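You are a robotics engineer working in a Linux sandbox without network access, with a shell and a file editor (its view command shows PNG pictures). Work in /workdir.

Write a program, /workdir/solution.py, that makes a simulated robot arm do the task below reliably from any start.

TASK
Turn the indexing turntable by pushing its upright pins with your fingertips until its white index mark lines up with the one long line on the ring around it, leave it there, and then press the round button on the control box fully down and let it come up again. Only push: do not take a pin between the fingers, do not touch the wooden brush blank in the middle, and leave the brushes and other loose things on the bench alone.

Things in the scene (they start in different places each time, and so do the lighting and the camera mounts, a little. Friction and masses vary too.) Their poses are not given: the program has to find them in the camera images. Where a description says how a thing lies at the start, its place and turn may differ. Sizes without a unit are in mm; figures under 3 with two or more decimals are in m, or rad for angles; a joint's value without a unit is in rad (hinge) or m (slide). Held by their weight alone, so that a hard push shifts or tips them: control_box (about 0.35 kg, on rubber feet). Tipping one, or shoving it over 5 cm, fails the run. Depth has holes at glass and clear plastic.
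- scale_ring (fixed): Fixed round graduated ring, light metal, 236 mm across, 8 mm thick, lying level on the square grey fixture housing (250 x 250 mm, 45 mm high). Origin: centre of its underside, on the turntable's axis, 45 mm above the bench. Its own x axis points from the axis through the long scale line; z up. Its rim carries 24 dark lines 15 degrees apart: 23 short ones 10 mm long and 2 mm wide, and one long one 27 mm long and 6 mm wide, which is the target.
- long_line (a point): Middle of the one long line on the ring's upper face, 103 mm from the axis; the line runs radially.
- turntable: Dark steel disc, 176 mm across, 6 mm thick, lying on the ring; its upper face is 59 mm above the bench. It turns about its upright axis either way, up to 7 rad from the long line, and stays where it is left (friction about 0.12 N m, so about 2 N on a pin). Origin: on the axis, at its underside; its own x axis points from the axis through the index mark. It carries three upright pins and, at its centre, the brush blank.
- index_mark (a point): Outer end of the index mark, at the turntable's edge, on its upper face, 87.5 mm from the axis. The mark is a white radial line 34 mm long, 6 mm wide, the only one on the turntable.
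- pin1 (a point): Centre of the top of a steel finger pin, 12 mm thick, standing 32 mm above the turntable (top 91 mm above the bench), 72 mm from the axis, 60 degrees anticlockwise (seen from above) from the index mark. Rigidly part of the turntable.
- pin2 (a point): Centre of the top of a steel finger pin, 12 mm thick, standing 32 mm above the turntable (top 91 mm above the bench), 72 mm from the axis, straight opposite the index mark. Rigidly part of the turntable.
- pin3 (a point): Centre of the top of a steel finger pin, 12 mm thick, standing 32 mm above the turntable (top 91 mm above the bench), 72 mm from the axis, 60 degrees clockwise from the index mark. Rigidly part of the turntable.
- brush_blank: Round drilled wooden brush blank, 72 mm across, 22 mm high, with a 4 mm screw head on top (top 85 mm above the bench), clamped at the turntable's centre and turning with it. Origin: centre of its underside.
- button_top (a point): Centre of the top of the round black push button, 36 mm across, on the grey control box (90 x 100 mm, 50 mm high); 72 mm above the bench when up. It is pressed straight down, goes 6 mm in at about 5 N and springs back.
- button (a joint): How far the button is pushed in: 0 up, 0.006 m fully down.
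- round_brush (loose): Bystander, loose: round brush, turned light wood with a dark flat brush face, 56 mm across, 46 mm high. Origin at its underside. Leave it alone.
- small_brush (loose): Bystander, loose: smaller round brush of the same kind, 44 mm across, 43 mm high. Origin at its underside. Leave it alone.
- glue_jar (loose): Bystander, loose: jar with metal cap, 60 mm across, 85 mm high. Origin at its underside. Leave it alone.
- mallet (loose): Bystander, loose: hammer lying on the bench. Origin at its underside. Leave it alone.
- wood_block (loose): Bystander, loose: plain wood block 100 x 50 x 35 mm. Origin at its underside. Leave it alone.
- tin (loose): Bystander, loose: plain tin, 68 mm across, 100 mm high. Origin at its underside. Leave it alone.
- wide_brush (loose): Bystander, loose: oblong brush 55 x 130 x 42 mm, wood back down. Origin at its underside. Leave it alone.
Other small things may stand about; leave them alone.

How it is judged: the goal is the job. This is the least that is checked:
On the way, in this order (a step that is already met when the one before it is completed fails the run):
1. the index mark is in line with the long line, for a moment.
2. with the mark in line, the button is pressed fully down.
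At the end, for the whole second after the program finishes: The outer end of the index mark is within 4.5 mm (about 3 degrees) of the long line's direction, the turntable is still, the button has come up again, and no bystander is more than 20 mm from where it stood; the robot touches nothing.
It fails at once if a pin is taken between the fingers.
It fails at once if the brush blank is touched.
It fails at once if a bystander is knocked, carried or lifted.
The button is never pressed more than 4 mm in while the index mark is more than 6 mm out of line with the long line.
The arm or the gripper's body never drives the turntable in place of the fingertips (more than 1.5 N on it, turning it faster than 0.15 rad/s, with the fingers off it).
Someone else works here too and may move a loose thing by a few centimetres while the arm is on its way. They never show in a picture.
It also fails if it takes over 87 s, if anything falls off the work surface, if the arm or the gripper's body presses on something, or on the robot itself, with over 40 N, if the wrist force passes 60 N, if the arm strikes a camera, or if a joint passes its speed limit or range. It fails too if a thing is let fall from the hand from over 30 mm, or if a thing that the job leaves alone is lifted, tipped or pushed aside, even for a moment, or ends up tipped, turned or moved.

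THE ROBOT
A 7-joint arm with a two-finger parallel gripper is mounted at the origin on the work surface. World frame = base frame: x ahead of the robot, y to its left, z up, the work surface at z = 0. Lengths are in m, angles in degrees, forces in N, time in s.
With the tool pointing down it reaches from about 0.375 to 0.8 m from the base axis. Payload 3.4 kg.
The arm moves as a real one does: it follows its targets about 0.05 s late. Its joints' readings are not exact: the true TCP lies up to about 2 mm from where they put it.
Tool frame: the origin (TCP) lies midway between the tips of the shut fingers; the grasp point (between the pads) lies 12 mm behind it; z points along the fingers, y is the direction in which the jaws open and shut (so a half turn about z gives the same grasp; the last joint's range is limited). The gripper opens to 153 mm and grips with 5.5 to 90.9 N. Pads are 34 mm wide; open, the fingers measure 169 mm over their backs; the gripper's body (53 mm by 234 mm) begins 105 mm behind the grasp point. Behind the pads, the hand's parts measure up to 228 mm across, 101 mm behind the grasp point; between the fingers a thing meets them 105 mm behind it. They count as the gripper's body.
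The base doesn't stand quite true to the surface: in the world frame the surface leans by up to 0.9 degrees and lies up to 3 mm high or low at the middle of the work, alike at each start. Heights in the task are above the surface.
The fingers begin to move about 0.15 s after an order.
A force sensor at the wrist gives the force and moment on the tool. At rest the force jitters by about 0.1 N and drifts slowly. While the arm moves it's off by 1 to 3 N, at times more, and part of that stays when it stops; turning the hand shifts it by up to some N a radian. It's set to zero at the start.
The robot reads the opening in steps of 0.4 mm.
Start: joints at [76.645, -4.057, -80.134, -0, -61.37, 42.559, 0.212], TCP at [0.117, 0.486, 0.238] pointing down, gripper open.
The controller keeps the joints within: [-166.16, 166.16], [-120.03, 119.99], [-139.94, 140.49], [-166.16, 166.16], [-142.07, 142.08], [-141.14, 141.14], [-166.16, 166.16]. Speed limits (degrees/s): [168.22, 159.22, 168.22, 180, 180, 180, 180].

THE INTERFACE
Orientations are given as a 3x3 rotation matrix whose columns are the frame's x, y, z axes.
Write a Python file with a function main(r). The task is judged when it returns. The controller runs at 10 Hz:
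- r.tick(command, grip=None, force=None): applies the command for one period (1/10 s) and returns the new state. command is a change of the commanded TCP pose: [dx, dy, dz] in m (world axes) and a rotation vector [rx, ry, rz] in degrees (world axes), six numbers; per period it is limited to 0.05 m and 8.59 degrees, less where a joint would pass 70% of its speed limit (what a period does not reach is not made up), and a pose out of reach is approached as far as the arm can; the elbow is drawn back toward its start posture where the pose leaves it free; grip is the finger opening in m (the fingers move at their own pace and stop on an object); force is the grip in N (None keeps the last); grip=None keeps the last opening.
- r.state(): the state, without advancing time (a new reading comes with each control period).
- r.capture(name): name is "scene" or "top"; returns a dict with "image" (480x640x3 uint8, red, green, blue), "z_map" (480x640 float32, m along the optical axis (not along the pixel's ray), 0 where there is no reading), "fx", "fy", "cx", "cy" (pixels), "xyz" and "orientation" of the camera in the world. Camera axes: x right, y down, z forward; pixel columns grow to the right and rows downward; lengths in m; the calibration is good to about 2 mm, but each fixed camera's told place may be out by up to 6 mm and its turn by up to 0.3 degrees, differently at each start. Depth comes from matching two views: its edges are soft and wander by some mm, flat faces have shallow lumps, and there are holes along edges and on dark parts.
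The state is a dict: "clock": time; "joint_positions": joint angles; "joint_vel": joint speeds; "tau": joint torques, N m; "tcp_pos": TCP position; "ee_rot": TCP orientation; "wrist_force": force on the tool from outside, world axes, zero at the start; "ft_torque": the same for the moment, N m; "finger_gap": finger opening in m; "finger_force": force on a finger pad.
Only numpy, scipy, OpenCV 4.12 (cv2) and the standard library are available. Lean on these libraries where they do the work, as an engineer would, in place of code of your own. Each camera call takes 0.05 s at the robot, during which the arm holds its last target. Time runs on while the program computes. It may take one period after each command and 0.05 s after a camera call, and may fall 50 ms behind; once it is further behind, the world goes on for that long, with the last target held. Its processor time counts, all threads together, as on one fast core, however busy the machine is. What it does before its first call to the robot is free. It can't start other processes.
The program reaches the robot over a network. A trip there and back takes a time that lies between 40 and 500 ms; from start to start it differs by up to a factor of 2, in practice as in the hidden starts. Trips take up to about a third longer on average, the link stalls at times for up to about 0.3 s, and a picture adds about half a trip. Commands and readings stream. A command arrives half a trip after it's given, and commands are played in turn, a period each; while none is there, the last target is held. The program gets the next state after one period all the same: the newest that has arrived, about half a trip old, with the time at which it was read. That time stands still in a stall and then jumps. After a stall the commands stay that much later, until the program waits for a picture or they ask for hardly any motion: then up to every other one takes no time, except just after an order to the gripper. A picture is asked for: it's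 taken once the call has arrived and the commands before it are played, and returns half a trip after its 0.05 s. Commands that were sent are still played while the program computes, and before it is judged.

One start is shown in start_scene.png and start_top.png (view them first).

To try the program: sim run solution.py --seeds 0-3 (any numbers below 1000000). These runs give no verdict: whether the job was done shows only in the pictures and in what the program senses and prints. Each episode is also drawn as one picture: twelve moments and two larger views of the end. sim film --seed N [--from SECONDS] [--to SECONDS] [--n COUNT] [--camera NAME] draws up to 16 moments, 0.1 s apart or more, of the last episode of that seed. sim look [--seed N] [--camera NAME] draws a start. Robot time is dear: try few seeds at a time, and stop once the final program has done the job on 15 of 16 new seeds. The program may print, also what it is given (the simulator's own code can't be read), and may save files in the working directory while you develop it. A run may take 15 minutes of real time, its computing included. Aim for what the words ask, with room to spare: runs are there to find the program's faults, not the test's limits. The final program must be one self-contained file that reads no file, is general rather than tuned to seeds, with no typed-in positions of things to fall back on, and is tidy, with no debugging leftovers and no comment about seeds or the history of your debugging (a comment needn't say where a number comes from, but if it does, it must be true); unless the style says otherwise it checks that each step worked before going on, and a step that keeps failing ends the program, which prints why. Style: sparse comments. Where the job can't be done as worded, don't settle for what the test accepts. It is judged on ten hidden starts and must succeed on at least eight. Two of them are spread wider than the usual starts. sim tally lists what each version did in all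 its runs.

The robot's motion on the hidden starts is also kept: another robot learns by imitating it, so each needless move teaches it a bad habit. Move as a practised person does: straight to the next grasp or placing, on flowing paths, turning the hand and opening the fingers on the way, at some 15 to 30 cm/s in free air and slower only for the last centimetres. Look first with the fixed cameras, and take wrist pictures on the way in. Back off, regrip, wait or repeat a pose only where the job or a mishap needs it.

View /workdir/start_scene.png

View /workdir/start_top.png

```bash
cd /workdir; ls -la; sim --help; sim run --help; sim look --help; sim film --help; nproc; python3 -V
```

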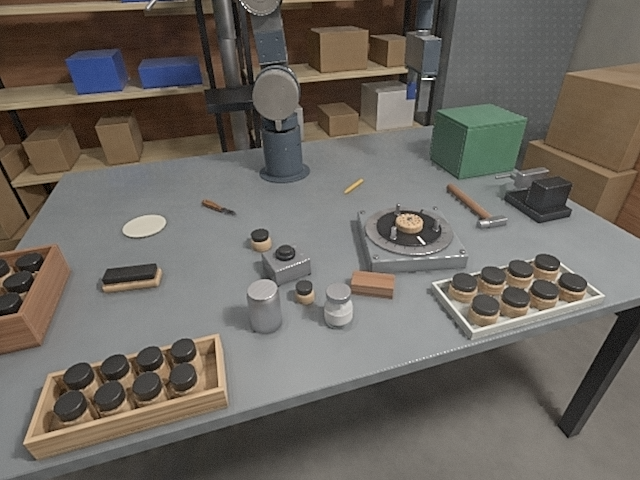

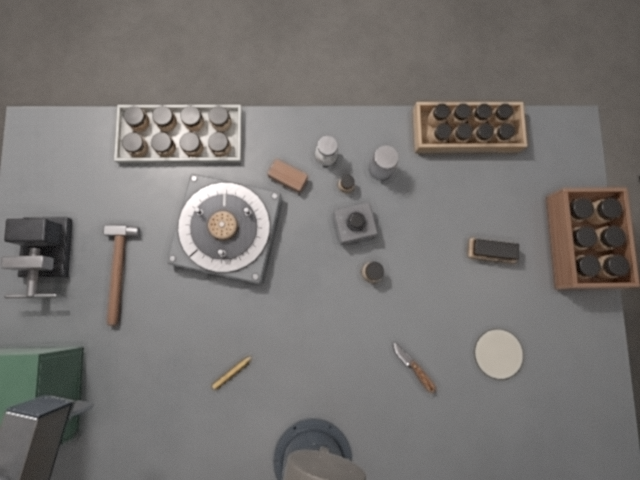

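```text
total 812
drwxr-xr-x  3 agent agent   4096 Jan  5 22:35 .
drwxr-xr-x 23 root  root    4096 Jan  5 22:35 ..
drwxr-xr-x  2 agent agent   4096 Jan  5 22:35 pics
-rw-r--r--  1 agent agent 461556 Jan  1  1970 start_scene.png
-rw-r--r--  1 agent agent 353058 Jan  1  1970 start_top.png
usage: sim [-h] {run,look,film,tally} ...

positional arguments:
  {run,look,film,tally}

options:
  -h, --help            show this help message and exit
usage: sim run [-h] [--seeds SEEDS] [--film] program

positional arguments:
  program

options:
  -h, --help     show this help message and exit
  --seeds SEEDS
  --film
usage: sim look [-h] [--seed SEED] [--camera CAMERA]

options:
  -h, --help       show this help message and exit
  --seed SEED
  --camera CAMERA
usage: sim film [-h] [--seed SEED] [--from START] [--to STOP] [--n N]
                [--camera CAMERA]

options:
  -h, --help       show this help message and exit
  --seed SEED
  --from START
  --to STOP
  --n N
  --camera CAMERA
4
Python 3.13.15
```

```bash
cd /workdir; mkdir -p data; cat > grab.py <<'E'
import numpy as np, pickle, time, os
def main(r):
    s=r.state(); d={'s':s}
    for k,n in (('top','top'),('scene','scene'),('top2','top')):
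        d[k]=r.capture(n); print(r.state()['clock'])
    name='data/%d.pkl'%(time.time()*1000)
    pickle.dump(d,open('/workdir/'+name,'wb'))
    print(name,s)
    for k in ('top','scene'): print({a:b for a,b in d[k].items() if a not in('image','z_map')})
E
sim run grab.py --seeds 0-7; ls data pics; sim tally
```

```text
seed 0: ran (2.09 s)
  peaks (forces smoothed over 0.04 s; joint_speed as a share of its limit): {'wrist_N': 0.03, 'joint_speed': 0.0}
  printed:
    0.2
    0.4667
    0.725
    data/1799188535670.pkl {'clock': 0.0, 'joint_positions': array([ 7.66446119e+01, -4.03857162e+00, -8.01865279e+01,  4.79869705e-03,
           -6.13774969e+01,  4.25582357e+01,  2.12319281e-01]), 'joint_vel': array([-0.0767063 , -0.03277578, -0.06037586,  0.00072575,  0.04070994,
            0.11442026,  0.02127698]), 'tau': array([-2.93570080e-01, -3.66632351e+01,  4.12329058e+01, -1.83658382e+00,
            3.30494440e+00, -8.95591011e-03,  1.10865455e-02]), 'tcp_pos': array([0.11715824, 0.48560699, 0.23782918]), 'ee_rot': array([[-2.34574412e-01, -9.72098077e-01, -4.16484961e-04],
           [-9.72097069e-01,  2.34574770e-01, -1.40236836e-03],
           [ 1.46093645e-03,  7.59040749e-05, -9.99998930e-01]]), 'wrist_force': array([0., 0., 0.]), 'ft_torque': array([-0.00321745, -0.00208117, -0.00483956]), 'finger_force': 0.0, 'finger_gap': 0.15272}
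    {'fx': 447.9786089361787, 'fy': 447.9786089361787, 'cx': 318.7353908523693, 'cy': 238.95873382654673, 'xyz': array([ 3.62858098e-01, -4.41187832e-04,  1.20708010e+00]), 'orientation': array([[-0.00725891, -0.98599998,  0.16658737],
           [-0.99992181,  0.00546081, -0.01124923],
           [ 0.01018204, -0.16665601, -0.98596253]])}
    {'fx': 380.5572035493204, 'fy': 380.5572035493204, 'cx': 323.9285092904062, 'cy': 230.9560705880028, 'xyz': array([ 1.34312342, -0.22851334,  0.63725287]), 'orientation': array([[ 0.27914038,  0.53453682, -0.79771614],
           [ 0.96023785, -0.15961612,  0.22905449],
           [-0.00489029, -0.82993559, -0.55783779]])}
seed 1: ran (2.02 s)
  peaks (forces smoothed over 0.04 s; joint_speed as a share of its limit): {'wrist_N': 0.03, 'joint_speed': 0.0}
  printed:
    0.1833
    0.4083
    0.65
    data/1799188535954.pkl {'clock': 0.0, 'joint_positions': array([ 7.66448247e+01, -4.03837657e+00, -8.01868247e+01,  4.58684259e-03,
           -6.13774368e+01,  4.25587987e+01,  2.11898596e-01]), 'joint_vel': array([-0.06516789, -0.00347235,  0.0901651 ,  0.06898641,  0.05061459,
            0.05452691,  0.04388282]), 'tau': array([-2.91957734e-01, -3.66512377e+01,  4.12386734e+01, -1.82230227e+00,
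            3.31563152e+00, -4.34807226e-03,  1.08986986e-02]), 'tcp_pos': array([0.11715694, 0.48560177, 0.23782492]), 'ee_rot': array([[-2.34564523e-01, -9.72100463e-01, -4.16998041e-04],
           [-9.72099429e-01,  2.34564882e-01, -1.42009026e-03],
           [ 1.47828350e-03,  7.22607617e-05, -9.99998905e-01]]), 'wrist_force': array([0., 0., 0.]), 'ft_torque': array([ 0.00477573, -0.01092664,  0.00323276]), 'finger_force': 0.0, 'finger_gap': 0.15272}
    {'fx': 447.9786089361787, 'fy': 447.9786089361787, 'cx': 318.7353908523693, 'cy': 238.95873382654673, 'xyz': array([0.34550569, 0.01030793, 1.22817722]), 'orientation': array([[-0.01985866, -0.98437954,  0.17493587],
           [-0.99979442,  0.0188361 , -0.00750395],
           [ 0.00409162, -0.17504893, -0.98455123]])}
    {'fx': 380.5572035493204, 'fy': 380.5572035493204, 'cx': 323.9285092904062, 'cy': 230.9560705880028, 'xyz': array([ 1.34563777, -0.25024788,  0.59903968]), 'orientation': array([[ 0.30919167,  0.5046402 , -0.80606376],
           [ 0.95099842, -0.16548314,  0.26118449],
           [-0.00158577, -0.84732143, -0.53107804]])}
seed 2: ran (1.87 s)
  peaks (forces smoothed over 0.04 s; joint_speed as a share of its limit): {'wrist_N': 0.03, 'joint_speed': 0.0}
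  printed:
    0.15
    0.35
    0.5333
    data/1799188535508.pkl {'clock': 0.0, 'joint_positions': array([ 7.66451112e+01, -4.03836928e+00, -8.01866878e+01,  4.77884955e-03,
           -6.13776684e+01,  4.25589694e+01,  2.12040438e-01]), 'joint_vel': array([ 0.05138582,  0.02800979,  0.05225821, -0.05679847,  0.04087402,
            0.01426593,  0.01949204]), 'tau': array([-2.93786517e-01, -3.66622500e+01,  4.12207424e+01, -1.83671468e+00,
            3.30823122e+00, -8.14166441e-03, -1.89052741e-03]), 'tcp_pos': array([0.11715243, 0.48560063, 0.23782569]), 'ee_rot': array([[-2.34561282e-01, -9.72101243e-01, -4.21254769e-04],
           [-9.72100203e-01,  2.34561648e-01, -1.42397212e-03],
           [ 1.48305528e-03,  7.54931199e-05, -9.99998897e-01]]), 'wrist_force': array([0., 0., 0.]), 'ft_torque': array([ 0.00120275,  0.00627483, -0.00341751]), 'finger_force': 0.0, 'finger_gap': 0.15272}
    {'fx': 447.9786089361787, 'fy': 447.9786089361787, 'cx': 318.7353908523693, 'cy': 238.95873382654673, 'xyz': array([0.35697295, 0.02730676, 1.23326098]), 'orientation': array([[ 0.01462714, -0.98526318,  0.17041863],
           [-0.99925012, -0.02051471, -0.03283806],
           [ 0.03585022, -0.16981051, -0.98482443]])}
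    {'fx': 380.5572035493204, 'fy': 380.5572035493204, 'cx': 323.9285092904062, 'cy': 230.9560705880028, 'xyz': array([ 1.36232733, -0.22247643,  0.62283071]), 'orientation': array([[ 0.26993137,  0.52555148, -0.806804  ],
           [ 0.96243751, -0.17265123,  0.2095366 ],
           [-0.02917343, -0.83305894, -0.55241444]])}
seed 3: ran (2.24 s)
  peaks (forces smoothed over 0.04 s; joint_speed as a share of its limit): {'wrist_N': 0.03, 'joint_speed': 0.0}
  printed:
    0.225
    0.55
    0.85
    data/1799188535955.pkl {'clock': 0.0, 'joint_positions': array([ 7.66449048e+01, -4.03840758e+00, -8.01869004e+01,  4.75466230e-03,
           -6.13771504e+01,  4.25586865e+01,  2.12107551e-01]), 'joint_vel': array([ 0.0101985 ,  0.04358262, -0.01059951, -0.03842691,  0.00264611,
           -0.05337651,  0.00920222]), 'tau': array([-2.81606041e-01, -3.66571267e+01,  4.12270061e+01, -1.84767133e+00,
            3.30791930e+00, -1.17807886e-03,  1.34026050e-02]), 'tcp_pos': array([0.1171555 , 0.48560487, 0.23782494]), 'ee_rot': array([[-2.34566027e-01, -9.72100100e-01, -4.18335312e-04],
           [-9.72099075e-01,  2.34566388e-01, -1.41342424e-03],
           [ 1.47211725e-03,  7.51220626e-05, -9.99998914e-01]]), 'wrist_force': array([0., 0., 0.]), 'ft_torque': array([-0.00317845, -0.00441862, -0.00675684]), 'finger_force': 0.0, 'finger_gap': 0.15272}
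    {'fx': 447.9786089361787, 'fy': 447.9786089361787, 'cx': 318.7353908523693, 'cy': 238.95873382654673, 'xyz': array([0.37000947, 0.01051633, 1.23421701]), 'orientation': array([[ 0.02316125, -0.98982827,  0.14036934],
           [-0.99973075, -0.02312937,  0.00185877],
           [ 0.00140679, -0.14037459, -0.99009747]])}
    {'fx': 380.5572035493204, 'fy': 380.5572035493204, 'cx': 323.9285092904062, 'cy': 230.9560705880028, 'xyz': array([ 1.36156095, -0.23790592,  0.62424052]), 'orientation': array([[ 0.27943664,  0.52787503, -0.80203686],
           [ 0.96002774, -0.1676848 ,  0.22411727],
           [-0.01618348, -0.83260421, -0.55363195]])}
seed 4: ran (2.17 s)
  peaks (forces smoothed over 0.04 s; joint_speed as a share of its limit): {'wrist_N': 0.03, 'joint_speed': 0.0}
  printed:
    0.2
    0.4917
    0.7917
    data/1799188539790.pkl {'clock': 0.0, 'joint_positions': array([ 7.66448749e+01, -4.03836760e+00, -8.01867479e+01,  4.92532166e-03,
           -6.13773924e+01,  4.25586720e+01,  2.11645687e-01]), 'joint_vel': array([-0.02061494, -0.0351366 , -0.03125264,  0.01933494,  0.03290858,
           -0.02117244,  0.00899764]), 'tau': array([-2.89481046e-01, -3.66719595e+01,  4.12226218e+01, -1.83451450e+00,
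            3.30246154e+00,  7.65265385e-03, -4.79689334e-03]), 'tcp_pos': array([0.11715411, 0.4856042 , 0.23782555]), 'ee_rot': array([[-2.34557999e-01, -9.72102035e-01, -4.21612488e-04],
           [-9.72101009e-01,  2.34558365e-01, -1.41470989e-03],
           [ 1.47413510e-03,  7.80184021e-05, -9.99998910e-01]]), 'wrist_force': array([0., 0., 0.]), 'ft_torque': array([ 0.01255028, -0.00901413,  0.01347756]), 'finger_force': 0.0, 'finger_gap': 0.15272}
    {'fx': 447.9786089361787, 'fy': 447.9786089361787, 'cx': 318.7353908523693, 'cy': 238.95873382654673, 'xyz': array([ 0.34658683, -0.00276616,  1.23166793]), 'orientation': array([[ 0.01174709, -0.98425583,  0.1763589 ],
           [-0.99991731, -0.01063986,  0.00722265],
           [-0.0052325 , -0.17642916, -0.98429943]])}
    {'fx': 380.5572035493204, 'fy': 380.5572035493204, 'cx': 323.9285092904062, 'cy': 230.9560705880028, 'xyz': array([ 1.35912896, -0.21282685,  0.62368849]), 'orientation': array([[ 0.27844974,  0.50590867, -0.81640808],
           [ 0.96026394, -0.16340906,  0.2262535 ],
           [-0.01894487, -0.84696747, -0.53130707]])}
seed 5: ran (1.91 s)
  peaks (forces smoothed over 0.04 s; joint_speed as a share of its limit): {'wrist_N': 0.03, 'joint_speed': 0.0}
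  printed:
    0.15
    0.3583
    0.55
    data/1799188539721.pkl {'clock': 0.0, 'joint_positions': array([ 7.66449208e+01, -4.03859328e+00, -8.01868032e+01,  4.43009196e-03,
           -6.13773520e+01,  4.25584046e+01,  2.11581224e-01]), 'joint_vel': array([-0.03650308, -0.07004098,  0.02896625, -0.00050429,  0.03742643,
           -0.10488398, -0.03675044]), 'tau': array([-2.84476965e-01, -3.66748735e+01,  4.12336176e+01, -1.85319366e+00,
            3.30029659e+00, -1.11211965e-02,  1.59824985e-02]), 'tcp_pos': array([0.11715828, 0.48560526, 0.23782717]), 'ee_rot': array([[-2.34558153e-01, -9.72102003e-01, -4.11521467e-04],
           [-9.72100985e-01,  2.34558504e-01, -1.40852734e-03],
           [ 1.46575811e-03,  6.96588524e-05, -9.99998923e-01]]), 'wrist_force': array([0., 0., 0.]), 'ft_torque': array([-0.00106064,  0.00283901,  0.00455095]), 'finger_force': 0.0, 'finger_gap': 0.15272}
    {'fx': 447.9786089361787, 'fy': 447.9786089361787, 'cx': 318.7353908523693, 'cy': 238.95873382654673, 'xyz': array([0.35539321, 0.02207543, 1.21906775]), 'orientation': array([[-0.01590596, -0.98659397,  0.16241719],
           [-0.99955924,  0.01161755, -0.02731941],
           [ 0.02506628, -0.16278015, -0.98634391]])}
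    {'fx': 380.5572035493204, 'fy': 380.5572035493204, 'cx': 323.9285092904062, 'cy': 230.9560705880028, 'xyz': array([ 1.34935234, -0.24083628,  0.62318351]), 'orientation': array([[ 0.28056333,  0.52541301, -0.80325923],
           [ 0.95980815, -0.14725645,  0.23892227],
           [ 0.00724777, -0.83800758, -0.54561045]])}
seed 6: ran (2.18 s)
  peaks (forces smoothed over 0.04 s; joint_speed as a share of its limit): {'wrist_N': 0.03, 'joint_speed': 0.0}
  printed:
    0.175
    0.5083
    0.8
    data/1799188540198.pkl {'clock': 0.0, 'joint_positions': array([ 7.66445928e+01, -4.03862824e+00, -8.01868109e+01,  4.66335399e-03,
           -6.13777391e+01,  4.25589327e+01,  2.11949473e-01]), 'joint_vel': array([ 0.0074004 , -0.04131362, -0.02020769,  0.02517134,  0.01870584,
           -0.02599319,  0.01647006]), 'tau': array([-2.79306678e-01, -3.66518594e+01,  4.12334178e+01, -1.83443160e+00,
            3.29499525e+00, -1.99196278e-03,  2.52235567e-03]), 'tcp_pos': array([0.11715758, 0.48559854, 0.23782674]), 'ee_rot': array([[-2.34569007e-01, -9.72099380e-01, -4.18953554e-04],
           [-9.72098342e-01,  2.34569370e-01, -1.42269091e-03],
           [ 1.48127063e-03,  7.35448599e-05, -9.99998900e-01]]), 'wrist_force': array([0., 0., 0.]), 'ft_torque': array([0.00552142, 0.0020093 , 0.00256087]), 'finger_force': 0.0, 'finger_gap': 0.15272}
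    {'fx': 447.9786089361787, 'fy': 447.9786089361787, 'cx': 318.7353908523693, 'cy': 238.95873382654673, 'xyz': array([ 0.38257746, -0.00390211,  1.22149629]), 'orientation': array([[ 0.01268246, -0.98850498,  0.15065541],
           [-0.99985146, -0.01429547, -0.00962834],
           [ 0.01167135, -0.15051092, -0.98853945]])}
    {'fx': 380.5572035493204, 'fy': 380.5572035493204, 'cx': 323.9285092904062, 'cy': 230.9560705880028, 'xyz': array([ 1.34473169, -0.23437424,  0.6298309 ]), 'orientation': array([[ 0.29586456,  0.52438721, -0.79842484],
           [ 0.9552037 , -0.16860529,  0.24322447],
           [-0.00707485, -0.83461986, -0.55078093]])}
seed 7: ran (1.99 s)
  peaks (forces smoothed over 0.04 s; joint_speed as a share of its limit): {'wrist_N': 0.03, 'joint_speed': 0.0}
  printed:
    0.175
    0.3917
    0.6333
    data/1799188540206.pkl {'clock': 0.0, 'joint_positions': array([ 7.66446708e+01, -4.03836035e+00, -8.01868563e+01,  4.34835790e-03,
           -6.13773907e+01,  4.25584735e+01,  2.11938285e-01]), 'joint_vel': array([ 0.00577056,  0.00682899,  0.06972422, -0.04449524,  0.0317226 ,
            0.02550279, -0.02055045]), 'tau': array([-2.68952628e-01, -3.66705690e+01,  4.12134643e+01, -1.82332928e+00,
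            3.30157943e+00, -2.18543258e-02,  1.19683282e-02]), 'tcp_pos': array([0.11716074, 0.48560321, 0.2378246 ]), 'ee_rot': array([[-2.34568785e-01, -9.72099437e-01, -4.11767337e-04],
           [-9.72098409e-01,  2.34569137e-01, -1.41552939e-03],
           [ 1.47262323e-03,  6.82393639e-05, -9.99998913e-01]]), 'wrist_force': array([0., 0., 0.]), 'ft_torque': array([-0.00673985,  0.00451358,  0.01222756]), 'finger_force': 0.0, 'finger_gap': 0.15272}
    {'fx': 447.9786089361787, 'fy': 447.9786089361787, 'cx': 318.7353908523693, 'cy': 238.95873382654673, 'xyz': array([3.42185865e-01, 7.47387857e-04, 1.21229676e+00]), 'orientation': array([[ 0.02941415, -0.98340715,  0.17901169],
           [-0.99956114, -0.028309  ,  0.00872548],
           [-0.00351305, -0.17918978, -0.98380825]])}
    {'fx': 380.5572035493204, 'fy': 380.5572035493204, 'cx': 323.9285092904062, 'cy': 230.9560705880028, 'xyz': array([ 1.33708861, -0.24602074,  0.59840538]), 'orientation': array([[ 0.30538632,  0.50397914, -0.80792588],
           [ 0.95163442, -0.1914959 ,  0.24025247],
           [-0.03363226, -0.84221989, -0.53808412]])}
8 run
data:
1799188535508.pkl
1799188535670.pkl
1799188535954.pkl
1799188535955.pkl
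1799188539721.pkl
1799188539790.pkl
1799188540198.pkl
1799188540206.pkl

pics:
version 1, grab.py: 8 runs, on seeds 0-7; peak wrist force 0 N, highest fall 0 mm, largest shift of a thing to be left alone 0 mm
The program as it stands hasn't run.
```

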